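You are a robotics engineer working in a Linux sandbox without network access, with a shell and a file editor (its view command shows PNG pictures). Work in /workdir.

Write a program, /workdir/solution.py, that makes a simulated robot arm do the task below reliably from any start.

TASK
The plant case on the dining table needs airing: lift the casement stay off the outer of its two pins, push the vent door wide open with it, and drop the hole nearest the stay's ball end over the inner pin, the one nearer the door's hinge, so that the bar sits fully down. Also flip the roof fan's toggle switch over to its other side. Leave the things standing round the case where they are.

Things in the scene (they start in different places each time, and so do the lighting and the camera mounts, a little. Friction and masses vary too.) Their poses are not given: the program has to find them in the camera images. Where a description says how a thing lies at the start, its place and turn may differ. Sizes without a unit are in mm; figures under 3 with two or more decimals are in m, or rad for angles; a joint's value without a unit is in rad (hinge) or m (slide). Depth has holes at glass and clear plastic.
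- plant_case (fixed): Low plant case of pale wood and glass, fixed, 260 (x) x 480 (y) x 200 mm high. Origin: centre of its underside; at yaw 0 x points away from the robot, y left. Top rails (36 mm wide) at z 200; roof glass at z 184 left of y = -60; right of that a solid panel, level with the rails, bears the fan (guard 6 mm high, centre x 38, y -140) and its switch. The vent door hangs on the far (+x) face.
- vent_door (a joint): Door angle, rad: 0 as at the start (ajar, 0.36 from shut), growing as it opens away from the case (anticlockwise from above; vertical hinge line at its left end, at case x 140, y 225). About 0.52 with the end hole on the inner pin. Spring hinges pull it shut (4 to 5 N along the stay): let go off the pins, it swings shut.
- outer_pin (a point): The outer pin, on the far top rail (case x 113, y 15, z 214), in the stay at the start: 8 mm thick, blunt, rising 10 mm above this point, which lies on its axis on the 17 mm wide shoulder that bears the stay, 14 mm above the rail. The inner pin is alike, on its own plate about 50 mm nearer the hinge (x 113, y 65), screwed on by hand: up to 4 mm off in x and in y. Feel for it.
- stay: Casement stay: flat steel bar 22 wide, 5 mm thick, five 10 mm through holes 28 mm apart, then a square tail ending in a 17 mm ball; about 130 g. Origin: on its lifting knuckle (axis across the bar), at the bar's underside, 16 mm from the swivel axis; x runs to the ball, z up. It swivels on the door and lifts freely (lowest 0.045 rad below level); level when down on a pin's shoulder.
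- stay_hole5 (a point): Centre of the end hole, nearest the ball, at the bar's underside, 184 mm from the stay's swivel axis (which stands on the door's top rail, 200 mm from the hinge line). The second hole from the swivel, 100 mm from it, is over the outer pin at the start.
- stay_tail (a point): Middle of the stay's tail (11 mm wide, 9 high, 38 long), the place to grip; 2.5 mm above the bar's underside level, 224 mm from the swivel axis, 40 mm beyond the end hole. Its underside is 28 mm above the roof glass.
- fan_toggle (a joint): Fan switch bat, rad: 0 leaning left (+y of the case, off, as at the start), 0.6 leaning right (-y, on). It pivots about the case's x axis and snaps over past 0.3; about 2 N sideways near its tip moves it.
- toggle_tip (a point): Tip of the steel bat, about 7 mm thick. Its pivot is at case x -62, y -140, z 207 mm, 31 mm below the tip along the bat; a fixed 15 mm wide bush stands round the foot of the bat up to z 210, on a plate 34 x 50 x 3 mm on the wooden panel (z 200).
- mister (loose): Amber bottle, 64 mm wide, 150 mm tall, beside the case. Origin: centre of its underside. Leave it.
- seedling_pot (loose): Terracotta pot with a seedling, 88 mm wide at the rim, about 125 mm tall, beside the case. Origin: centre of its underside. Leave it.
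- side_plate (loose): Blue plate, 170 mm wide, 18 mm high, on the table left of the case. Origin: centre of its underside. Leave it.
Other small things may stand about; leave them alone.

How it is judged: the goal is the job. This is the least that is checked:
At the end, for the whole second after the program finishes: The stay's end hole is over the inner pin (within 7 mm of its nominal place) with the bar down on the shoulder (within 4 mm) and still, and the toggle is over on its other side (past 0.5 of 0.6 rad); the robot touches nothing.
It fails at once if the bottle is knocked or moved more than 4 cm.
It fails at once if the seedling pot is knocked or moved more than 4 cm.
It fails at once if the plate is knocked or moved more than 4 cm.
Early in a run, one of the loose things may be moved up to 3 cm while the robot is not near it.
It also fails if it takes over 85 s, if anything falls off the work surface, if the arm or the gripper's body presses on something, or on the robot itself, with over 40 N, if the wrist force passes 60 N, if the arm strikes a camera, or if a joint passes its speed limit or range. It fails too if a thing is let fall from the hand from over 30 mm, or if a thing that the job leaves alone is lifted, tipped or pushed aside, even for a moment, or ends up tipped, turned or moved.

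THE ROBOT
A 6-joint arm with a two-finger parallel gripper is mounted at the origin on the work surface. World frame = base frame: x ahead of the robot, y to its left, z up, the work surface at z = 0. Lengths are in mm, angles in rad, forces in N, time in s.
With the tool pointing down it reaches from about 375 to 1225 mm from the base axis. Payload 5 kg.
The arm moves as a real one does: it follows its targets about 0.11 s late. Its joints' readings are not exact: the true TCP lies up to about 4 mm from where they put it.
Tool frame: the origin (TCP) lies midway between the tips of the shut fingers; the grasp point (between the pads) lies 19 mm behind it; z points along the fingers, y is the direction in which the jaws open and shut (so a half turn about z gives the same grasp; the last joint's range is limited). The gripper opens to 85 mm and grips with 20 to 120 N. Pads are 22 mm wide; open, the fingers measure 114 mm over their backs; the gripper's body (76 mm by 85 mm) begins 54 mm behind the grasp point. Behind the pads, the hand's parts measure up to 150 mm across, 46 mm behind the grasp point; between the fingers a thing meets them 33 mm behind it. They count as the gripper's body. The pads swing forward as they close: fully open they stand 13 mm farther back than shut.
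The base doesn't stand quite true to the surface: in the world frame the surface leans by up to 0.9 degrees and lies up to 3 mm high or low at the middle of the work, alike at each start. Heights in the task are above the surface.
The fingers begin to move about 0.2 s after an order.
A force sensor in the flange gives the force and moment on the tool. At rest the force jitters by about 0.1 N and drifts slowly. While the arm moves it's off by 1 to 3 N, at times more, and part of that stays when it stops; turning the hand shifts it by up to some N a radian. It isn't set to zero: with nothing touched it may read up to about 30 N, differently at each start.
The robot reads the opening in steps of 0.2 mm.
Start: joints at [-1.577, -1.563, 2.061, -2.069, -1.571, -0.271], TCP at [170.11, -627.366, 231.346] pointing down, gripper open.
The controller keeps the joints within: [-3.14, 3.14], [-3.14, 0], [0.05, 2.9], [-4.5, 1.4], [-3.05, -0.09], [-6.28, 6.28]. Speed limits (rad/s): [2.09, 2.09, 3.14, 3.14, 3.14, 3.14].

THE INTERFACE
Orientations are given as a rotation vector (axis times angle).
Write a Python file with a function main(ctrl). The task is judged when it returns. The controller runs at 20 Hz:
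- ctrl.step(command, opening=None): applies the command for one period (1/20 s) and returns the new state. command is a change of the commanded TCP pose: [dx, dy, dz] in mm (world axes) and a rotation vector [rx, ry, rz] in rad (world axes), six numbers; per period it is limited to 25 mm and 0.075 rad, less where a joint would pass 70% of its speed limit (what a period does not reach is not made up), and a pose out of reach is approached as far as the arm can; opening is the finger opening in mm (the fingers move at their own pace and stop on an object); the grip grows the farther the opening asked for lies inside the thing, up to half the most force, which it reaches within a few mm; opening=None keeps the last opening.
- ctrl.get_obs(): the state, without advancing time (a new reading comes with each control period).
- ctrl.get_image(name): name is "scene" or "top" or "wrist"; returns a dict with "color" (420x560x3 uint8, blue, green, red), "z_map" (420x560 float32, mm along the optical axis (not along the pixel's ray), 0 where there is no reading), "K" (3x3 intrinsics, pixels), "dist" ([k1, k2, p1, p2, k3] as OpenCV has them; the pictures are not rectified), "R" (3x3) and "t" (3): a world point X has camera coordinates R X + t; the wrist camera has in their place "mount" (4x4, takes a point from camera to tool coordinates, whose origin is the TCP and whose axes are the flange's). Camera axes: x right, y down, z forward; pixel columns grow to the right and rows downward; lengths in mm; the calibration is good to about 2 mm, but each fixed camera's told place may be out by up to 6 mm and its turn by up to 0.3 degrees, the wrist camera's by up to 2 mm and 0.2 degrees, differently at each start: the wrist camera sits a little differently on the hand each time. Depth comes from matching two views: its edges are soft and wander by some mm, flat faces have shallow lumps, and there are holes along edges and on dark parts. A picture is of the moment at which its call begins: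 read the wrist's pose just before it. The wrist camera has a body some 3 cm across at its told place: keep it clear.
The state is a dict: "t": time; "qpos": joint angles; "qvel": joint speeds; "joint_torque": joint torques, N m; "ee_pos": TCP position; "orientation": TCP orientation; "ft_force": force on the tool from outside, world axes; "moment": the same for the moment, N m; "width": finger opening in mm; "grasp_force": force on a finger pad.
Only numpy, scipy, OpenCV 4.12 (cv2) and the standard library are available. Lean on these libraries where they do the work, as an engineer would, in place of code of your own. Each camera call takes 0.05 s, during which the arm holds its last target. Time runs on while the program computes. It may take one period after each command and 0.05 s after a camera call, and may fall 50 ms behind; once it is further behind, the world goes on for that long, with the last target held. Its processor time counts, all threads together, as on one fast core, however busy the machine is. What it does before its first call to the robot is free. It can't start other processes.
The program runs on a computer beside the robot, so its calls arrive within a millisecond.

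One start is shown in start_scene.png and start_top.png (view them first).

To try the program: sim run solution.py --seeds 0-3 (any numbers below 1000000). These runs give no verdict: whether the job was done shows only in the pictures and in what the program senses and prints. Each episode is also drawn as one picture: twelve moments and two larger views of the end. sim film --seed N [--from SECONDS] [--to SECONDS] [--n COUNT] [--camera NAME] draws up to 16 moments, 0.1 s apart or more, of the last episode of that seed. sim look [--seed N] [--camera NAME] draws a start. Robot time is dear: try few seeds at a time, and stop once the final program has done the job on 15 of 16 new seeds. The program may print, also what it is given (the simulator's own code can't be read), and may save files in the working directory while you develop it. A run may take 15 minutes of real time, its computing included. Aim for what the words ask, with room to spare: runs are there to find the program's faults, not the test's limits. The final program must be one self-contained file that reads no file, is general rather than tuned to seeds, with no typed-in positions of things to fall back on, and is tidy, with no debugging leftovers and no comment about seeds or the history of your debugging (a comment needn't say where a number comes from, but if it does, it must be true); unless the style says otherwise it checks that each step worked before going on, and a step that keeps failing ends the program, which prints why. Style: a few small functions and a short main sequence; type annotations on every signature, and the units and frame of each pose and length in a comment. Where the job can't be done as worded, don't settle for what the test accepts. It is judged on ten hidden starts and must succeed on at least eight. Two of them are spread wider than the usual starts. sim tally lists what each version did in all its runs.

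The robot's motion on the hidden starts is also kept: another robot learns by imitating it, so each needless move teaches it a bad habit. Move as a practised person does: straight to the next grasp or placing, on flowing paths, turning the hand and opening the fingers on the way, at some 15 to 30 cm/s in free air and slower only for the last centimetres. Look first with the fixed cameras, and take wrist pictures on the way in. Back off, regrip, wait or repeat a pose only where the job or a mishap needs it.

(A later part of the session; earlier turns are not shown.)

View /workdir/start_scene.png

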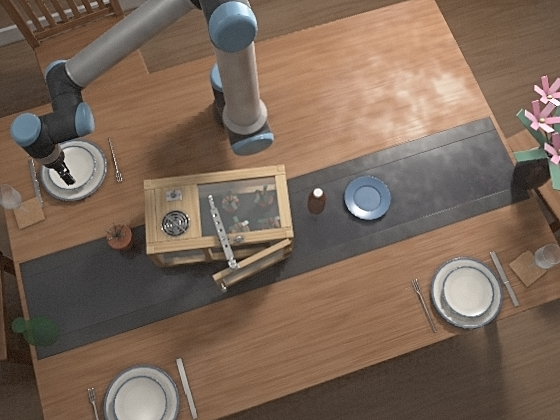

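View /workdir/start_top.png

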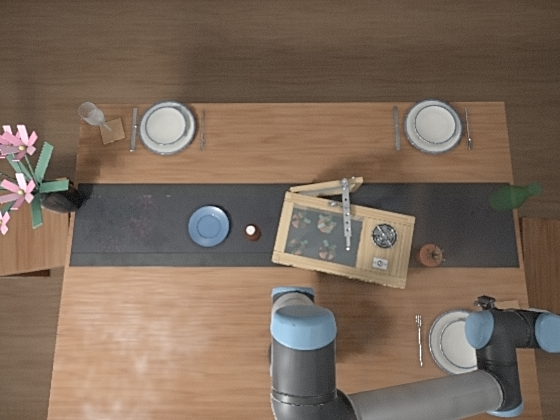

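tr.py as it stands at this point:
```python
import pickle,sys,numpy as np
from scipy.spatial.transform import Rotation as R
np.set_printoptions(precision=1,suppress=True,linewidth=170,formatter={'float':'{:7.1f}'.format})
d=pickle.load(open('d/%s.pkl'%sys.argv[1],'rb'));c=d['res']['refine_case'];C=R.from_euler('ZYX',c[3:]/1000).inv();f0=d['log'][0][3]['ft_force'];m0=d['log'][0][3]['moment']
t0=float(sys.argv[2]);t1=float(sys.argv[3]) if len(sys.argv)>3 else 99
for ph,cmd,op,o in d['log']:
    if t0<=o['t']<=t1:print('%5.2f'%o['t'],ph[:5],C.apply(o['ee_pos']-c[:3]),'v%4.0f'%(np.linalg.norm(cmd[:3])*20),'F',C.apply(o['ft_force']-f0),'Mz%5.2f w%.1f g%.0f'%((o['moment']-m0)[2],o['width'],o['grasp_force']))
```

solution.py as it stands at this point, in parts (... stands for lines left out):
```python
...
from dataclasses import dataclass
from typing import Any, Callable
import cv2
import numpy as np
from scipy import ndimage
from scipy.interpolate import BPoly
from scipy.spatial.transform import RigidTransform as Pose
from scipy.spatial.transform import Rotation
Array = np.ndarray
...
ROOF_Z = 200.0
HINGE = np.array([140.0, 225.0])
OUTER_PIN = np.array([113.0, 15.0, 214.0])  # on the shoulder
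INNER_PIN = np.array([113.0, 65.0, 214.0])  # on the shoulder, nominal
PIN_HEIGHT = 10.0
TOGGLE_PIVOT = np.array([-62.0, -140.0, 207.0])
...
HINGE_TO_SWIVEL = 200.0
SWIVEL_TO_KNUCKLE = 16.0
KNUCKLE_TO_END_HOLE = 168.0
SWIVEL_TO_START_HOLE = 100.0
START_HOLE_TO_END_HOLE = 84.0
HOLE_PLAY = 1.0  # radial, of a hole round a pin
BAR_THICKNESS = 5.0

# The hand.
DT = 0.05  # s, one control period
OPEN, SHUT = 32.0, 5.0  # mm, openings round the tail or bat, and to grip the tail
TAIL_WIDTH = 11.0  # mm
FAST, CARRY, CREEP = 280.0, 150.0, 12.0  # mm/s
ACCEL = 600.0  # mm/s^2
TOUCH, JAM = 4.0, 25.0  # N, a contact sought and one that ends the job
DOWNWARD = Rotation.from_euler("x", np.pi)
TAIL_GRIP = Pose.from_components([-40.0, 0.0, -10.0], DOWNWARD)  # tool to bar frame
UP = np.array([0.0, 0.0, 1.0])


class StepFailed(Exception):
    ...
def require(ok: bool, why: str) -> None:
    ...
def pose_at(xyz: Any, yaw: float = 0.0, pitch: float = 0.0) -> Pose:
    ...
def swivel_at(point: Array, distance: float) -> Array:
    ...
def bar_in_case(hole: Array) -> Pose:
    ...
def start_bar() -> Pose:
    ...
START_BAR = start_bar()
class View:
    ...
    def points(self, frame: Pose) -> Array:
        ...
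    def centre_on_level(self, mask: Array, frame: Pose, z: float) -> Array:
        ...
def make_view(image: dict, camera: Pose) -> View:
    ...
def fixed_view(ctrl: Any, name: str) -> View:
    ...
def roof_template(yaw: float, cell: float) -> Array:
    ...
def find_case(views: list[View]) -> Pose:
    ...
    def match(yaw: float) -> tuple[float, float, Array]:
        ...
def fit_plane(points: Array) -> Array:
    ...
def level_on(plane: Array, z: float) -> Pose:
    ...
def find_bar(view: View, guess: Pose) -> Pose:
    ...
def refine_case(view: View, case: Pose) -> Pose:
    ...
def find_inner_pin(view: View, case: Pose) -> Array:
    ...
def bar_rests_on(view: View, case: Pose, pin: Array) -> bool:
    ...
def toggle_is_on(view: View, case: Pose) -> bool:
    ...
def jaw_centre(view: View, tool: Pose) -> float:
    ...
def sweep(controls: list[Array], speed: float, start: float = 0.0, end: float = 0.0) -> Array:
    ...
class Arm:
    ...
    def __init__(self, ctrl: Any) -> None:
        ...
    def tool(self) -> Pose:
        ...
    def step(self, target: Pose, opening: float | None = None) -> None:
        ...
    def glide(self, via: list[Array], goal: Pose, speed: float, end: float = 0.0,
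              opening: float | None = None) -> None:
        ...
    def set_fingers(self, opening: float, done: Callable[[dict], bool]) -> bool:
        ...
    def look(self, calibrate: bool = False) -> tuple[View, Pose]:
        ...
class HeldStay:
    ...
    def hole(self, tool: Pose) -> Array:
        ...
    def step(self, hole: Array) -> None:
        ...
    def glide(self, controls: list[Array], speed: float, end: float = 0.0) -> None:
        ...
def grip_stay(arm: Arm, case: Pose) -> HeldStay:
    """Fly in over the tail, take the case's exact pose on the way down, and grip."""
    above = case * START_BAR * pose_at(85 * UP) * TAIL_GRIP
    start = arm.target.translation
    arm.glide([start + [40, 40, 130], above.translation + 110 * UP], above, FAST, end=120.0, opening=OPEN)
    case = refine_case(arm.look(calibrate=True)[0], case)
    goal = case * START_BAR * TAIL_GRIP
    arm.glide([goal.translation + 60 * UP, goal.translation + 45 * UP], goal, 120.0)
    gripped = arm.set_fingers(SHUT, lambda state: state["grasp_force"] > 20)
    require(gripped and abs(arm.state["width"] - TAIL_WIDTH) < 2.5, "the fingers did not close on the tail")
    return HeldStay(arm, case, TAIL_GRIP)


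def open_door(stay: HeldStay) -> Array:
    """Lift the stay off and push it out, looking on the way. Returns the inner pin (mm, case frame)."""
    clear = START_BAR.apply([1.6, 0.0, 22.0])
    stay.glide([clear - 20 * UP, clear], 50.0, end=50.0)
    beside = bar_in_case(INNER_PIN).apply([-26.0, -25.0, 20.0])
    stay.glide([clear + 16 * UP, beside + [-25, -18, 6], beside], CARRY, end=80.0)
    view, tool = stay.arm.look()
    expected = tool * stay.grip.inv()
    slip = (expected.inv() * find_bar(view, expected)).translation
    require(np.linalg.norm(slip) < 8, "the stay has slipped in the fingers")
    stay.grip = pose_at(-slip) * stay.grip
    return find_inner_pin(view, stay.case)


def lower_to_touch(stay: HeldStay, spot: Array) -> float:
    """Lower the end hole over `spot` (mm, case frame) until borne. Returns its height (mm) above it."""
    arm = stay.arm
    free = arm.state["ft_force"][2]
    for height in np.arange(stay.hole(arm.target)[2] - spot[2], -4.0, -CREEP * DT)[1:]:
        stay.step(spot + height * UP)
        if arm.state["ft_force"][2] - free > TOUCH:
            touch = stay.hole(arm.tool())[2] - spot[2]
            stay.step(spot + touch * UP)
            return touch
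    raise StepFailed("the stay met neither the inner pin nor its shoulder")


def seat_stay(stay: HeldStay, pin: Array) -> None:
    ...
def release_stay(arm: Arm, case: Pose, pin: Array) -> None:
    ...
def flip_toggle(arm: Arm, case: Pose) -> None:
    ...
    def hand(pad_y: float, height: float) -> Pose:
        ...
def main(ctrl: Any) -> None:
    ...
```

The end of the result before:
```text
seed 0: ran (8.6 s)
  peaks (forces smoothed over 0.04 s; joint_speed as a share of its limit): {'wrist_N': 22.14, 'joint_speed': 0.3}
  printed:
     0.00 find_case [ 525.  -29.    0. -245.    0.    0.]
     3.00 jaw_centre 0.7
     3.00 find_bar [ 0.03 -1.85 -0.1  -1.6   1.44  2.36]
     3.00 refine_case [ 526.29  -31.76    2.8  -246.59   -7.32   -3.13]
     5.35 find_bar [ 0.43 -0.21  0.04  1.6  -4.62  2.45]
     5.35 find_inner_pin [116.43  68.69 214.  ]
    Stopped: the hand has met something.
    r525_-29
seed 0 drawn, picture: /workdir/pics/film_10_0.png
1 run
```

```bash
cd /workdir; python3 tr.py r525_-29 2.5
```

View /workdir/pics/film_10_0.png

```text
 2.50 grip_ [  -40.3  -133.6   345.4] v 281 F [   -5.5    -4.0    -0.3] Mz-0.09 w32.0 g0
 2.55 grip_ [  -36.7  -120.1   343.6] v 281 F [   -5.1    -4.0     0.3] Mz-0.08 w32.0 g0
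 2.60 grip_ [  -33.1  -106.7   341.5] v 281 F [   -5.4    -5.1    -0.0] Mz-0.09 w32.0 g0
 2.65 grip_ [  -29.5   -93.4   338.9] v 281 F [   -4.9    -4.1     0.3] Mz-0.09 w32.0 g0
 2.70 grip_ [  -26.0   -80.2   335.8] v 281 F [   -5.6    -3.3    -0.7] Mz-0.09 w32.0 g0
 2.75 grip_ [  -22.5   -67.1   332.1] v 280 F [   -4.8    -3.1    -0.4] Mz-0.09 w32.0 g0
 2.80 grip_ [  -19.1   -54.4   327.5] v 256 F [   -4.1    -3.9    -0.6] Mz-0.09 w32.0 g0
 2.85 grip_ [  -16.0   -42.5   322.0] v 226 F [   -4.4    -4.5     1.4] Mz-0.09 w32.0 g0
 2.90 grip_ [  -13.3   -32.2   315.7] v 196 F [   -4.1    -3.7     1.1] Mz-0.10 w32.0 g0
 2.95 grip_ [  -11.2   -23.9   308.6] v 165 F [   -4.5    -2.7     1.3] Mz-0.09 w32.0 g0
 3.00 grip_ [   -9.9   -18.0   301.1] v 135 F [   -4.9    -4.5     0.5] Mz-0.09 w32.0 g0
 3.10 grip_ [   -9.0   -12.9   289.0] v 116 F [   -5.1    -2.9    -0.0] Mz-0.10 w32.0 g0
 3.15 grip_ [   -8.7   -12.4   285.1] v 116 F [   -5.0    -4.1     0.5] Mz-0.09 w32.0 g0
 3.20 grip_ [   -8.5   -12.4   280.2] v 116 F [   -5.6    -4.7     0.6] Mz-0.10 w32.0 g0
 3.25 grip_ [   -8.4   -12.7   274.8] v 116 F [   -4.9    -4.6     1.1] Mz-0.10 w32.0 g0
 3.30 grip_ [   -8.3   -12.9   269.2] v 116 F [   -5.2    -4.6    -0.2] Mz-0.09 w32.0 g0
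 3.35 grip_ [   -8.3   -13.0   263.4] v 116 F [   -5.3    -5.5     0.7] Mz-0.10 w32.0 g0
 3.40 grip_ [   -8.4   -13.2   257.6] v 116 F [   -5.9    -4.7     0.8] Mz-0.09 w32.0 g0
 3.45 grip_ [   -8.4   -13.3   251.8] v 116 F [   -5.7    -4.3     1.4] Mz-0.10 w32.0 g0
 3.50 grip_ [   -8.4   -13.3   246.0] v 116 F [   -5.0    -3.6    -0.2] Mz-0.09 w32.0 g0
 3.55 grip_ [   -8.4   -13.4   240.1] v 116 F [   -5.1    -4.7    -0.4] Mz-0.09 w32.0 g0
 3.60 grip_ [   -8.5   -13.4   234.3] v 116 F [   -5.8    -4.7    -0.8] Mz-0.09 w32.0 g0
 3.65 grip_ [   -8.5   -13.4   228.5] v 116 F [   -5.8    -4.2    -0.1] Mz-0.10 w32.0 g0
 3.70 grip_ [   -8.6   -13.4   222.7] v 104 F [   -5.1    -4.6     0.3] Mz-0.10 w32.0 g0
 3.75 grip_ [   -8.6   -13.3   217.1] v  76 F [   -5.4    -4.1    -0.7] Mz-0.09 w32.0 g0
 3.80 grip_ [   -8.7   -13.3   212.3] v  48 F [   -4.9    -4.7     0.1] Mz-0.09 w32.0 g0
 3.85 grip_ [   -8.8   -13.3   208.5] v  21 F [   -5.1    -4.6    -0.2] Mz-0.09 w32.0 g0
 3.90 grip_ [   -8.9   -13.3   206.0] v   0 F [   -5.0    -4.5    -1.0] Mz-0.10 w32.0 g0
 3.95 grip_ [   -8.9   -13.3   204.7] v   0 F [   -5.7    -4.0    -0.3] Mz-0.09 w32.0 g0
 4.00 grip_ [   -8.9   -13.3   204.2] v   0 F [   -6.0    -3.9     0.1] Mz-0.08 w32.0 g0
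 4.05 grip_ [   -8.8   -13.3   204.0] v   0 F [   -5.7    -3.9     0.2] Mz-0.09 w32.0 g0
 4.10 grip_ [   -8.8   -13.3   204.0] v   0 F [   -5.7    -4.0     0.3] Mz-0.09 w26.0 g0
 4.15 grip_ [   -8.8   -13.3   204.0] v   0 F [   -5.8    -3.7     0.4] Mz-0.09 w18.6 g0
 4.20 grip_ [   -8.8   -13.3   204.0] v   0 F [   -5.7    -3.8     0.4] Mz-0.09 w11.1 g0
 4.25 grip_ [   -8.7   -13.3   204.1] v   0 F [   -8.0    -3.8     4.0] Mz-0.04 w9.3 g63
 4.30 open_ [   -8.7   -13.3   204.1] v  18 F [   -7.3    -4.1     2.9] Mz-0.05 w9.3 g63
 4.35 open_ [   -8.8   -13.3   204.3] v  51 F [   -6.5    -4.9    -1.6] Mz-0.08 w9.3 g62
 4.40 open_ [   -8.8   -13.2   205.3] v  60 F [   -9.7    -5.2    -1.2] Mz-0.11 w9.3 g62
 4.45 open_ [   -8.8   -13.2   207.3] v  60 F [   -9.3    -5.1    -1.3] Mz-0.11 w9.3 g62
 4.50 open_ [   -8.6   -13.2   209.9] v  60 F [   -9.4    -5.4    -0.7] Mz-0.08 w9.3 g62
 4.55 open_ [   -8.4   -13.2   212.8] v  60 F [   -9.2    -4.3    -0.9] Mz-0.08 w9.3 g62
 4.60 open_ [   -8.3   -13.2   215.8] v  60 F [   -9.3    -4.8    -0.2] Mz-0.09 w9.3 g62
 4.65 open_ [   -8.3   -13.2   218.8] v  60 F [   -8.5    -5.1    -0.6] Mz-0.09 w9.3 g62
 4.70 open_ [   -8.2   -13.2   221.8] v  60 F [   -8.9    -5.4     0.4] Mz-0.09 w9.3 g62
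 4.75 open_ [   -8.3   -13.2   224.8] v  60 F [   -8.8    -5.9     0.3] Mz-0.10 w9.3 g62
 4.80 open_ [   -8.3   -13.2   227.9] v  89 F [   -9.6    -5.3    -0.5] Mz-0.09 w9.3 g62
 4.85 open_ [   -8.1   -12.9   231.3] v 110 F [  -10.7    -6.6    -0.1] Mz-0.10 w9.3 g62
 4.90 open_ [   -6.7   -11.9   235.1] v 133 F [  -10.9    -6.4     1.4] Mz-0.10 w9.3 g62
 4.95 open_ [   -3.4    -9.7   238.2] v 148 F [  -10.9    -5.8     1.7] Mz-0.07 w9.3 g62
 5.00 open_ [    1.5    -6.5   240.0] v 148 F [  -10.6    -5.9     1.8] Mz-0.06 w9.3 g62
 5.05 open_ [    7.1    -2.8   240.3] v 149 F [  -10.9    -5.7     1.6] Mz-0.08 w9.3 g62
 5.10 open_ [   12.8     1.2   239.7] v 149 F [  -12.3    -5.7     0.9] Mz-0.13 w9.3 g62
 5.15 open_ [   18.7     5.2   238.5] v 149 F [  -12.9    -6.6     1.0] Mz-0.14 w9.3 g62
 5.20 open_ [   24.6     9.2   236.9] v 149 F [  -11.1    -6.5     0.7] Mz-0.16 w9.3 g62
 5.25 open_ [   30.6    13.2   235.1] v 146 F [  -11.3    -7.6     1.8] Mz-0.15 w9.3 g62
 5.30 open_ [   36.4    17.2   233.3] v 122 F [  -10.5    -5.5     0.6] Mz-0.16 w9.3 g62
 5.35 open_ [   41.9    20.8   231.5] v  93 F [  -11.0    -5.4     2.2] Mz-0.16 w9.3 g62
 5.45 seat_ [   49.3    26.0   229.1] v  79 F [  -11.1    -6.1     1.3] Mz-0.13 w9.3 g62
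 5.50 seat_ [   51.4    28.1   228.6] v  81 F [  -11.7    -6.8     0.8] Mz-0.17 w9.3 g62
 5.55 seat_ [   53.5    30.7   228.3] v  80 F [  -11.5    -5.7     2.1] Mz-0.18 w9.3 g62
 5.60 seat_ [   55.8    33.8   228.1] v  80 F [  -11.8    -5.9     1.5] Mz-0.19 w9.3 g62
 5.65 seat_ [   58.0    37.0   227.8] v  80 F [  -12.0    -6.3     1.6] Mz-0.20 w9.3 g62
 5.70 seat_ [   60.3    40.2   227.5] v  80 F [  -11.3    -6.3     1.2] Mz-0.20 w9.3 g62
 5.75 seat_ [   62.5    43.5   227.2] v  80 F [  -11.3    -6.2     1.6] Mz-0.20 w9.3 g62
 5.80 seat_ [   64.8    46.7   226.9] v  79 F [  -11.6    -5.9     1.2] Mz-0.20 w9.3 g62
 5.85 seat_ [   67.1    50.0   226.5] v  79 F [  -11.5    -6.0     0.9] Mz-0.21 w9.3 g62
 5.90 seat_ [   69.3    53.2   226.0] v  78 F [  -11.8    -7.3     2.0] Mz-0.21 w9.3 g62
 5.95 seat_ [   71.6    56.3   225.3] v  57 F [  -10.6    -5.4     1.6] Mz-0.21 w9.3 g62
 6.00 seat_ [   73.5    58.9   224.2] v  32 F [  -10.6    -4.1     1.5] Mz-0.19 w9.3 g62
 6.05 seat_ [   74.7    60.4   222.7] v  15 F [  -11.4    -5.2     1.0] Mz-0.20 w9.3 g62
 6.10 seat_ [   75.1    61.2   221.4] v  15 F [  -11.4    -4.8     0.7] Mz-0.23 w9.3 g62
 6.15 seat_ [   75.3    61.4   220.4] v  15 F [  -11.2    -5.5     1.1] Mz-0.23 w9.3 g62
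 6.20 seat_ [   75.4    61.5   219.6] v  15 F [  -11.0    -5.8     1.2] Mz-0.21 w9.3 g62
 6.25 seat_ [   75.5    61.5   218.8] v  15 F [  -11.5    -6.0     0.9] Mz-0.21 w9.3 g62
 6.30 seat_ [   75.5    61.6   218.1] v  15 F [  -11.6    -5.9     0.9] Mz-0.22 w9.3 g62
 6.35 seat_ [   75.5    61.6   217.3] v  15 F [  -11.3    -5.4     1.3] Mz-0.21 w9.3 g62
 6.40 seat_ [   75.6    61.6   216.6] v  15 F [  -11.2    -5.8     0.8] Mz-0.21 w9.3 g62
 6.45 seat_ [   75.6    61.6   215.8] v  15 F [  -11.5    -5.4     0.9] Mz-0.21 w9.3 g62
 6.50 seat_ [   75.6    61.6   215.1] v  15 F [  -11.8    -5.8     0.9] Mz-0.21 w9.3 g62
 6.55 seat_ [   75.6    61.6   214.3] v  15 F [  -11.7    -6.1     0.7] Mz-0.20 w9.3 g62
 6.60 seat_ [   75.7    61.6   213.6] v  15 F [  -11.4    -5.9     0.8] Mz-0.20 w9.3 g62
 6.65 seat_ [   75.7    61.6   212.8] v  15 F [  -11.1    -5.5     0.6] Mz-0.19 w9.3 g62
 6.70 seat_ [   75.7    61.6   212.1] v  15 F [  -10.8    -5.0     0.7] Mz-0.20 w9.3 g62
 6.75 seat_ [   75.8    61.6   211.3] v  15 F [  -11.4    -5.4     0.8] Mz-0.20 w9.3 g62
 6.80 seat_ [   75.8    61.6   210.6] v  15 F [  -11.9    -5.6     0.4] Mz-0.19 w9.3 g62
 6.85 seat_ [   75.8    61.6   209.8] v  15 F [  -11.1    -5.4     0.6] Mz-0.19 w9.3 g62
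 6.90 seat_ [   75.8    61.6   209.1] v  15 F [  -11.7    -5.6     1.6] Mz-0.19 w9.3 g62
 6.95 seat_ [   75.9    61.6   208.3] v  15 F [  -11.7    -5.7     1.0] Mz-0.19 w9.3 g62
 7.00 seat_ [   75.9    61.6   207.6] v  15 F [  -11.7    -5.4     0.3] Mz-0.19 w9.3 g62
 7.05 seat_ [   75.9    61.6   206.8] v  15 F [  -11.3    -6.1     0.5] Mz-0.19 w9.3 g62
 7.10 seat_ [   76.0    61.6   206.1] v  15 F [  -11.6    -5.2     0.7] Mz-0.19 w9.3 g62
 7.15 seat_ [   76.0    61.6   205.3] v  15 F [  -11.4    -5.3     0.9] Mz-0.19 w9.3 g62
 7.20 seat_ [   76.0    61.6   204.6] v  15 F [  -11.3    -5.0     0.3] Mz-0.19 w9.3 g62
 7.25 seat_ [   76.3    61.6   204.2] v  15 F [  -16.3    -5.8    16.1] Mz-0.13 w9.3 g65
 7.30 seat_ [   76.8    61.6   204.1] v  29 F [  -17.0    -6.5    21.5] Mz-0.06 w9.3 g65
```

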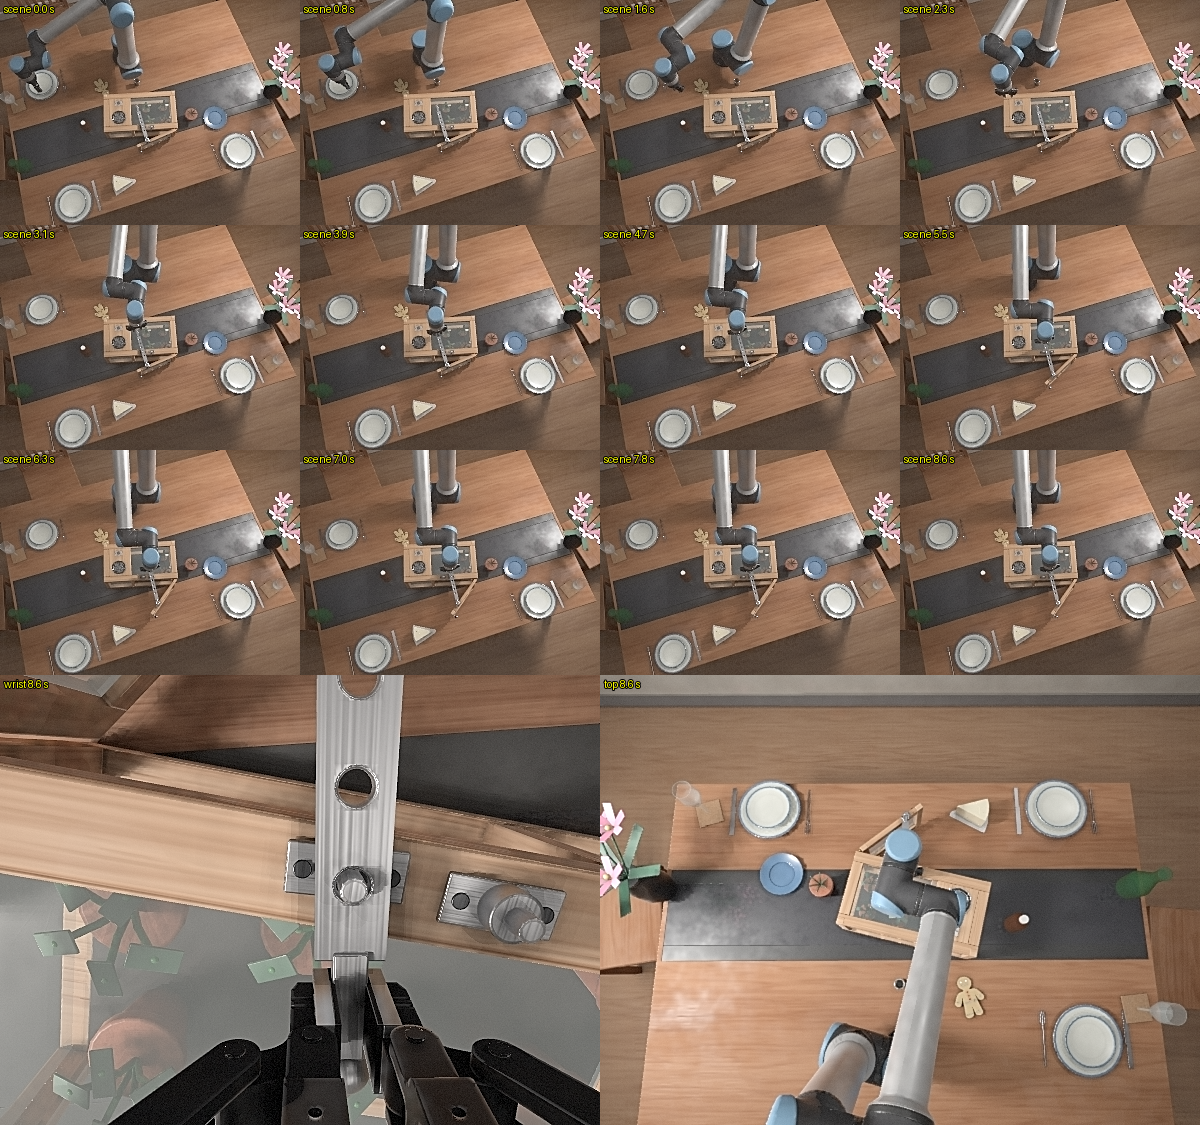

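```bash
cd /workdir; python3 - <<'E'
s=open('solution.py').read()
old=s[s.index("    for height in np.arange(stay.hole"):s.index("        if arm.state[\"ft_force\"][2] - free")]
s=s.replace(old,"""    height = stay.hole(arm.target)[2] - spot[2]
    while height > -4.0:
        height -= DT * np.interp(height, [0.5, 3.0], [CREEP / 3, CREEP])
        stay.step(spot + height * UP)
""")
s=s.replace("TOUCH, JAM = 4.0, 25.0","TOUCH, JAM = 4.0, 35.0").replace("TAIL_WIDTH) < 2.5","TAIL_WIDTH) < 4")
s=s.replace("""    gripped = arm.set""","""    arm.rest_force = arm.state["ft_force"]
    gripped = arm.set""")
s=s.replace("[-26.0, -25.0, 20.0]","[-18.0, -22.0, 20.0]")
open('solution.py','w').write(s)
E
cat > im.py <<'E'
import pickle,sys,numpy as np,cv2
rows=[]
for n in sys.argv[1:]:
    d=pickle.load(open('d/%s.pkl'%n,'rb'));r=[i['color'] for i in d['ims'] if i['name']=='wrist'][:4]
    rows.append(np.hstack(r+[r[0]*0]*(4-len(r))))
cv2.imwrite('o.png',cv2.resize(np.vstack(rows),None,fx=.8,fy=.8,interpolation=cv2.INTER_AREA))
E
sim run dbg.py --seeds 0-1;  python3 tr.py r525_-29 6.9; python3 im.py $(ls -t d | head -2 | sed s/.pkl//)
```

View /workdir/o.png

```text
seed 0: stopped at 8.00 s: the program stopped with an error, or used up its computing time (8.0 s)
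  peaks (forces smoothed over 0.04 s; joint_speed as a share of its limit): {'wrist_N': 12.42, 'joint_speed': 0.3}
  printed:
    Traceback (most recent call last):
    numpy._core._exceptions._UFuncOutputCastingError: Cannot cast ufunc 'multiply' output from dtype('float64') to dtype('bool') with casting rule 'same_kind'
    
    During handling of the above exception, another exception occurred:
    
    Traceback (most recent call last):
      File "/workdir/dbg.py", line 30, in main
        try:m.main(c)
            ~~~~~~^^^
      File "solution.py", line 407, in main
        release_stay(arm, stay.case, pin)
        ~~~~~~~~~~~~^^^^^^^^^^^^^^^^^^^^^
      File "/workdir/dbg.py", line 18, in g
        r=f(*a,**k)
      File "solution.py", line 383, in release_stay
        require(bar_rests_on(arm.look()[0], case, pin), "the stay did not stay down on the inner pin")
                ~~~~~~~~~~~~^^^^^^^^^^^^^^^^^^^^^^^^^^
      File "/workdir/dbg.py", line 23, in g
        res[n]=v;print('%5.2f'%(c.log[-1][3]['t'] if c.log else 0),n,np.round(v,2))
                                                                     ~~~~~~~~^^^^^
    numpy._core._exceptions._UFuncOutputCastingError: Cannot cast ufunc 'multiply' output from dtype('float64') to dtype('bool') with casting rule 'same_kind'
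     0.00 find_case [ 525.  -29.    0. -245.    0.    0.]
     3.00 jaw_centre 0.7
     3.00 find_bar [ 0.03 -1.85 -0.1  -1.6   1.44  2.36]
     3.00 refine_case [ 526.29  -31.76    2.8  -246.59   -7.32   -3.13]
     5.40 find_bar [ 0.43 -0.21  0.05  3.81 -4.42  1.24]
     5.40 find_inner_pin [116.83  68.84 214.  ]
     7.35 lower_to_touch 0.24
    r525_-29
seed 1: stopped at 8.00 s: the program stopped with an error, or used up its computing time (8.0 s)
  peaks (forces smoothed over 0.04 s; joint_speed as a share of its limit): {'wrist_N': 12.34, 'joint_speed': 0.31}
  printed:
    Traceback (most recent call last):
    numpy._core._exceptions._UFuncOutputCastingError: Cannot cast ufunc 'multiply' output from dtype('float64') to dtype('bool') with casting rule 'same_kind'
    
    During handling of the above exception, another exception occurred:
    
    Traceback (most recent call last):
      File "/workdir/dbg.py", line 30, in main
        try:m.main(c)
            ~~~~~~^^^
      File "solution.py", line 407, in main
        release_stay(arm, stay.case, pin)
        ~~~~~~~~~~~~^^^^^^^^^^^^^^^^^^^^^
      File "/workdir/dbg.py", line 18, in g
        r=f(*a,**k)
      File "solution.py", line 383, in release_stay
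        require(bar_rests_on(arm.look()[0], case, pin), "the stay did not stay down on the inner pin")
                ~~~~~~~~~~~~^^^^^^^^^^^^^^^^^^^^^^^^^^
      File "/workdir/dbg.py", line 23, in g
        res[n]=v;print('%5.2f'%(c.log[-1][3]['t'] if c.log else 0),n,np.round(v,2))
                                                                     ~~~~~~~~^^^^^
    numpy._core._exceptions._UFuncOutputCastingError: Cannot cast ufunc 'multiply' output from dtype('float64') to dtype('bool') with casting rule 'same_kind'
     0.00 find_case [501.  13.   0. 215.   0.   0.]
     3.10 jaw_centre -1.24
     3.10 find_bar [-5.55 -5.05 -0.04  6.02 -1.03  0.2 ]
     3.10 refine_case [499.29   4.4    2.16 221.03  -3.83  -8.4 ]
     5.50 find_bar [ 0.38 -0.23  0.15  1.23 -5.73  2.64]
     5.50 find_inner_pin [112.92  64.68 214.  ]
     7.35 lower_to_touch 0.55
    r501_13
seed 0 drawn, picture: /workdir/pics/film_12_0.png
seed 1 drawn, picture: /workdir/pics/film_12_1.png
2 run
 6.90 seat_ [   76.3    61.7   208.3] v  15 F [  -11.7    -5.6     1.5] Mz-0.19 w9.3 g62
 6.95 seat_ [   76.3    61.7   207.6] v  13 F [  -11.7    -5.7     0.9] Mz-0.19 w9.3 g62
 7.00 seat_ [   76.3    61.7   206.9] v  11 F [  -11.7    -5.5     0.2] Mz-0.20 w9.3 g62
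 7.05 seat_ [   76.4    61.7   206.2] v   9 F [  -11.3    -6.1     0.4] Mz-0.19 w9.3 g62
 7.10 seat_ [   76.4    61.7   205.6] v   8 F [  -11.6    -5.2     0.6] Mz-0.20 w9.3 g62
 7.15 seat_ [   76.4    61.7   205.1] v   7 F [  -11.5    -5.4     0.7] Mz-0.20 w9.3 g62
 7.20 seat_ [   76.4    61.7   204.7] v   6 F [  -11.4    -5.1     0.2] Mz-0.19 w9.3 g62
 7.25 seat_ [   76.4    61.7   204.4] v   5 F [  -13.0    -5.5     5.5] Mz-0.22 w9.3 g63
 7.30 seat_ [   76.6    61.7   204.3] v   5 F [  -12.9    -5.7     6.8] Mz-0.14 w9.3 g63
 7.35 seat_ [   76.8    61.7   204.3] v   5 F [  -13.9    -5.7    10.0] Mz-0.12 w9.3 g64
 7.40 relea [   76.8    61.7   204.3] v   0 F [  -13.4    -5.9     8.2] Mz-0.11 w9.3 g64
 7.45 relea [   76.8    61.7   204.3] v   0 F [  -12.7    -5.9     7.2] Mz-0.12 w9.3 g63
 7.50 relea [   76.8    61.7   204.3] v   0 F [  -12.7    -6.0     7.1] Mz-0.12 w9.3 g63
 7.55 relea [   76.8    61.7   204.3] v   0 F [  -12.9    -5.8     7.2] Mz-0.12 w9.3 g63
 7.60 relea [   76.8    61.7   204.2] v   0 F [   -4.8    -4.0     0.0] Mz-0.09 w15.3 g0
 7.65 relea [   77.0    61.7   204.3] v   0 F [   -4.8    -4.0     0.1] Mz-0.09 w22.6 g0
 7.70 relea [   77.0    61.7   204.3] v  19 F [   -4.9    -3.9    -0.1] Mz-0.10 w30.2 g0
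 7.75 relea [   76.9    61.7   204.6] v  50 F [   -5.0    -3.8    -0.7] Mz-0.09 w32.0 g0
 7.80 relea [   76.9    61.7   205.8] v  81 F [   -5.0    -3.5    -0.9] Mz-0.10 w32.0 g0
 7.85 relea [   76.9    61.7   208.3] v 113 F [   -4.6    -3.8    -0.9] Mz-0.10 w32.0 g0
 7.90 relea [   76.9    61.7   212.3] v 144 F [   -5.3    -3.2    -0.9] Mz-0.09 w32.0 g0
 7.95 relea [   76.9    61.7   217.7] v 154 F [   -5.9    -3.9    -0.6] Mz-0.08 w32.0 g0
```

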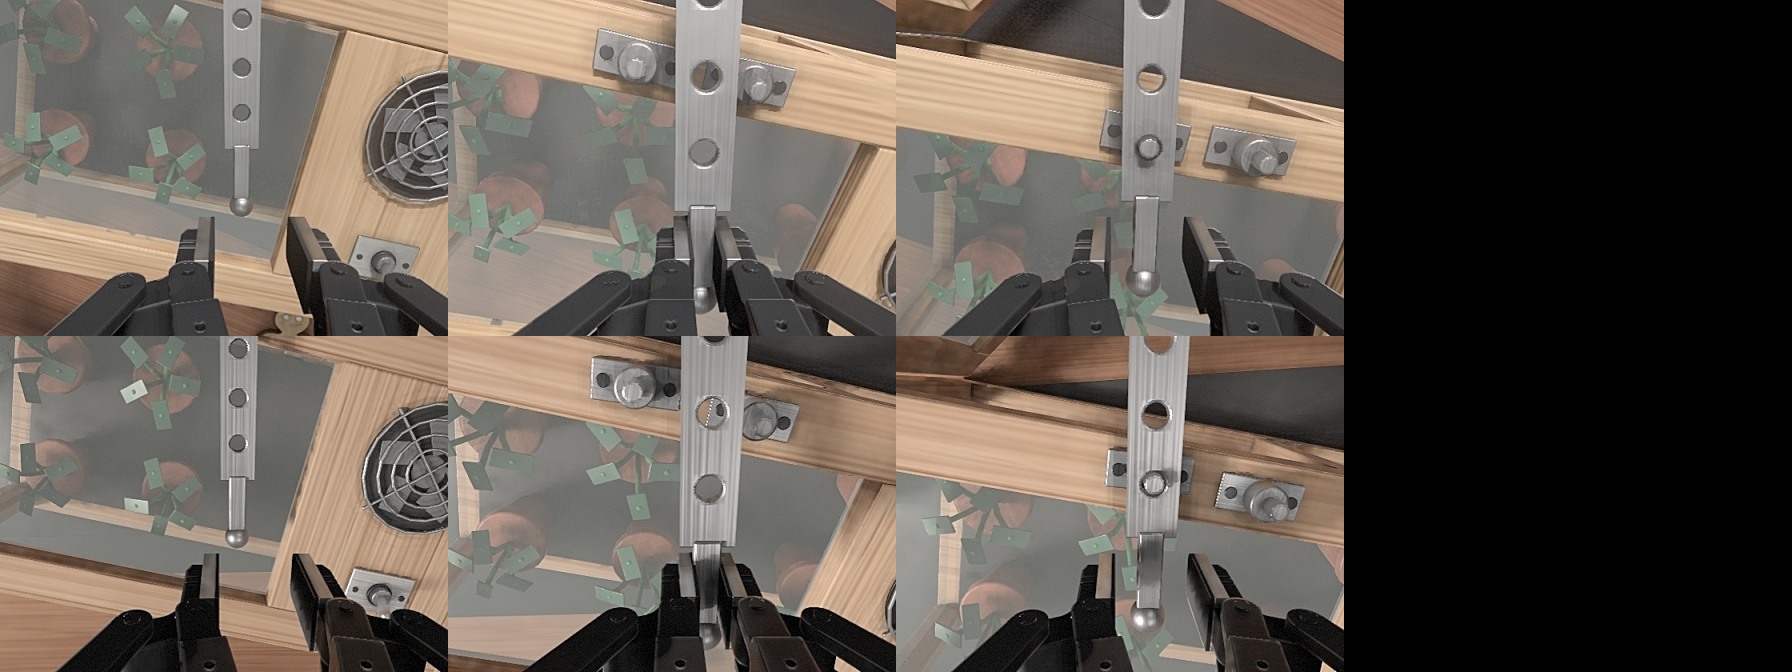

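```bash
cd /workdir; sed -i 's/np.round(v,2))/np.round(np.array(v,float),2))/' dbg.py; sim run dbg.py --seeds 2-3; python3 tr.py $(ls -t d | head -1 | sed s/.pkl//) 7.6; python3 im.py $(ls -t d | head -2 | sed s/.pkl//)
```

View /workdir/o.png

```text
seed 2: ran (11.7 s)
  peaks (forces smoothed over 0.04 s; joint_speed as a share of its limit): {'wrist_N': 13.7, 'joint_speed': 0.31}
  printed:
     0.00 find_case [ 501.  -29.    0. -200.    0.    0.]
     2.95 jaw_centre 0.26
     2.95 find_bar [ -5.57  -8.55  -0.12 -10.78  -1.26   4.17]
     2.95 refine_case [ 496.98  -39.26    2.   -210.75   -7.76   -7.89]
     5.35 find_bar [ 0.3  -0.21  0.09  2.7  -5.95  0.26]
     5.35 find_inner_pin [114.56  67.67 214.  ]
     7.20 lower_to_touch 0.48
     7.80 bar_rests_on 1.0
    10.35 toggle_is_on 1.0
    Done: the stay is on the inner pin and the fan is switched on.
    r501_-29
seed 3: ran (11.3 s)
  peaks (forces smoothed over 0.04 s; joint_speed as a share of its limit): {'wrist_N': 10.46, 'joint_speed': 0.27}
  printed:
     0.00 find_case [ 495. -155.    0.   45.    0.    0.]
     2.60 jaw_centre 0.09
     2.60 find_bar [-0.73  1.73 -0.12 -7.43  0.77  4.97]
     2.60 refine_case [ 494.9  -154.54    3.35   37.58   -5.01   -6.37]
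     4.95 find_bar [ 0.36 -0.33 -0.06  0.49 -3.06 -0.51]
     4.95 find_inner_pin [111.12  64.53 214.  ]
     6.80 lower_to_touch 0.29
     7.40 bar_rests_on 1.0
     9.95 toggle_is_on 1.0
    Done: the stay is on the inner pin and the fan is switched on.
    r495_-155
seed 2 drawn, picture: /workdir/pics/film_14_2.png
seed 3 drawn, picture: /workdir/pics/film_14_3.png
2 run
 7.60 relea [   74.7    60.9   204.9] v  50 F [   -0.8     1.3     0.2] Mz-0.08 w32.0 g0
 7.65 relea [   74.7    60.9   206.1] v  81 F [   -0.7     0.9    -0.8] Mz-0.08 w32.0 g0
 7.70 relea [   74.6    60.9   208.5] v 113 F [   -0.2     1.5    -1.5] Mz-0.06 w32.0 g0
 7.75 relea [   74.7    60.8   212.5] v 144 F [   -0.2     1.3    -1.8] Mz-0.06 w32.0 g0
 7.80 relea [   74.7    60.8   218.0] v 154 F [   -0.9     1.2    -0.6] Mz-0.07 w32.0 g0
 7.90 flip_ [   75.2    60.6   229.6] v 167 F [   -0.5     0.8    -0.0] Mz-0.06 w32.0 g0
 7.95 flip_ [   74.3    59.5   234.2] v 200 F [   -0.2     2.2    -0.9] Mz-0.07 w32.0 g0
 8.00 flip_ [   72.0    56.2   240.0] v 231 F [    0.9     3.1     0.6] Mz-0.06 w32.0 g0
 8.05 flip_ [   68.2    50.5   245.9] v 261 F [    0.7     3.7     1.4] Mz-0.06 w32.0 g0
 8.10 flip_ [   62.7    42.6   251.3] v 282 F [    1.7     2.4     2.3] Mz-0.06 w32.0 g0
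 8.15 flip_ [   56.0    33.0   256.0] v 282 F [    0.8     1.0     1.1] Mz-0.06 w32.0 g0
 8.20 flip_ [   48.7    22.5   259.9] v 282 F [    0.4     1.6     0.9] Mz-0.06 w32.0 g0
 8.25 flip_ [   40.9    11.5   263.2] v 282 F [    0.2     2.4     0.6] Mz-0.06 w32.0 g0
 8.30 flip_ [   33.0     0.2   265.8] v 282 F [   -0.6     2.5     0.4] Mz-0.06 w32.0 g0
 8.35 flip_ [   24.9   -11.1   267.9] v 282 F [   -0.2     2.2     0.7] Mz-0.07 w32.0 g0
 8.40 flip_ [   16.8   -22.6   269.5] v 282 F [    0.7     2.0     0.3] Mz-0.06 w32.0 g0
 8.45 flip_ [    8.7   -34.1   270.6] v 282 F [    1.5     0.4    -0.0] Mz-0.05 w32.0 g0
 8.50 flip_ [    0.6   -45.6   271.3] v 282 F [    0.6     0.4     0.1] Mz-0.05 w32.0 g0
 8.55 flip_ [   -7.6   -57.1   271.6] v 282 F [    0.8     2.2    -0.1] Mz-0.07 w32.0 g0
 8.60 flip_ [  -15.8   -68.6   271.3] v 282 F [    1.0     1.6    -0.4] Mz-0.05 w32.0 g0
 8.65 flip_ [  -23.9   -80.0   270.5] v 269 F [    0.4     1.0     0.7] Mz-0.05 w32.0 g0
 8.70 flip_ [  -31.8   -91.2   269.0] v 238 F [    0.1     1.0     0.2] Mz-0.06 w32.0 g0
 8.75 flip_ [  -39.2  -101.6   266.7] v 208 F [    0.7     0.9    -0.6] Mz-0.05 w32.0 g0
 8.80 flip_ [  -45.8  -110.8   263.8] v 177 F [   -0.1     0.3     1.9] Mz-0.05 w32.0 g0
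 8.85 flip_ [  -51.4  -118.6   260.0] v 146 F [   -1.4     0.1     1.4] Mz-0.06 w32.0 g0
 8.90 flip_ [  -55.8  -124.7   255.6] v 116 F [   -0.5     0.6     1.0] Mz-0.04 w32.0 g0
 8.95 flip_ [  -58.8  -128.9   250.7] v  86 F [   -1.7     0.2    -0.2] Mz-0.06 w32.0 g0
 9.00 flip_ [  -60.6  -131.2   245.9] v  51 F [   -1.5     0.2     0.1] Mz-0.06 w32.0 g0
 9.05 flip_ [  -61.5  -132.3   242.1] v  51 F [   -0.2     0.6     0.5] Mz-0.05 w32.0 g0
 9.10 flip_ [  -61.9  -132.8   238.9] v  51 F [   -0.3     1.2     0.7] Mz-0.06 w32.0 g0
 9.15 flip_ [  -62.0  -133.1   236.1] v  51 F [    0.5     0.4     0.0] Mz-0.06 w32.0 g0
 9.20 flip_ [  -62.0  -133.6   233.5] v  51 F [   -0.0     1.7    -0.4] Mz-0.07 w32.0 g0
 9.25 flip_ [  -62.0  -134.3   231.1] v  51 F [    0.2     2.1    -0.1] Mz-0.06 w32.0 g0
 9.30 flip_ [  -62.1  -135.6   229.1] v  51 F [    0.0     1.5     0.1] Mz-0.06 w32.0 g0
 9.35 flip_ [  -62.1  -137.5   227.6] v  51 F [    0.3     2.2     0.9] Mz-0.05 w32.0 g0
 9.40 flip_ [  -62.1  -139.8   226.8] v  51 F [   -0.3     1.8     0.3] Mz-0.06 w32.0 g0
 9.45 flip_ [  -62.1  -142.2   226.4] v  51 F [   -0.0     1.4     0.6] Mz-0.05 w32.0 g0
 9.50 flip_ [  -62.0  -144.7   226.1] v  51 F [   -0.5     5.9     4.4] Mz-0.03 w32.0 g2
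 9.55 flip_ [  -61.9  -147.2   226.2] v  51 F [   -0.1     3.8     2.5] Mz-0.05 w32.0 g1
 9.60 flip_ [  -61.9  -149.8   226.1] v  47 F [    0.3     2.0     0.9] Mz-0.05 w32.0 g0
 9.65 flip_ [  -62.0  -152.3   226.1] v  20 F [    0.8     0.8     0.8] Mz-0.05 w32.0 g0
 9.70 flip_ [  -62.0  -154.2   226.1] v  34 F [    0.2     0.7     0.1] Mz-0.06 w32.0 g0
 9.75 flip_ [  -62.1  -155.1   226.7] v  62 F [    0.1     1.0    -0.4] Mz-0.05 w32.0 g0
 9.80 flip_ [  -62.1  -155.2   228.3] v  91 F [   -0.2     0.8    -1.0] Mz-0.06 w32.0 g0
 9.85 flip_ [  -62.1  -154.9   231.3] v 120 F [   -0.0     1.2    -1.4] Mz-0.05 w32.0 g0
 9.90 flip_ [  -62.2  -154.5   235.7] v 144 F [   -0.0     0.6    -1.4] Mz-0.05 w32.0 g0
 9.95 flip_ [  -62.1  -154.1   241.4] v 147 F [   -0.1     0.9    -0.8] Mz-0.05 w32.0 g0
10.00 flip_ [  -62.1  -153.8   248.1] v 147 F [   -1.1     1.4     0.7] Mz-0.06 w32.0 g0
10.05 flip_ [  -62.0  -153.6   255.2] v 147 F [    0.1     1.4     0.6] Mz-0.05 w32.0 g0
10.10 flip_ [  -62.0  -153.4   262.5] v 147 F [    0.6     0.6    -0.5] Mz-0.05 w32.0 g0
10.15 flip_ [  -61.9  -153.3   269.8] v 134 F [   -0.7     0.9    -0.4] Mz-0.06 w32.0 g0
10.20 flip_ [  -61.9  -153.2   276.9] v 106 F [   -0.4     0.5     0.5] Mz-0.06 w32.0 g0
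10.25 flip_ [  -61.9  -153.2   283.3] v  77 F [   -0.1    -0.0     0.6] Mz-0.06 w32.0 g0
10.30 flip_ [  -61.8  -153.1   288.6] v  49 F [    0.7     0.9     0.2] Mz-0.06 w32.0 g0
10.35 flip_ [  -61.8  -153.1   292.5] v  21 F [   -0.3     1.1     0.4] Mz-0.05 w32.0 g0
```

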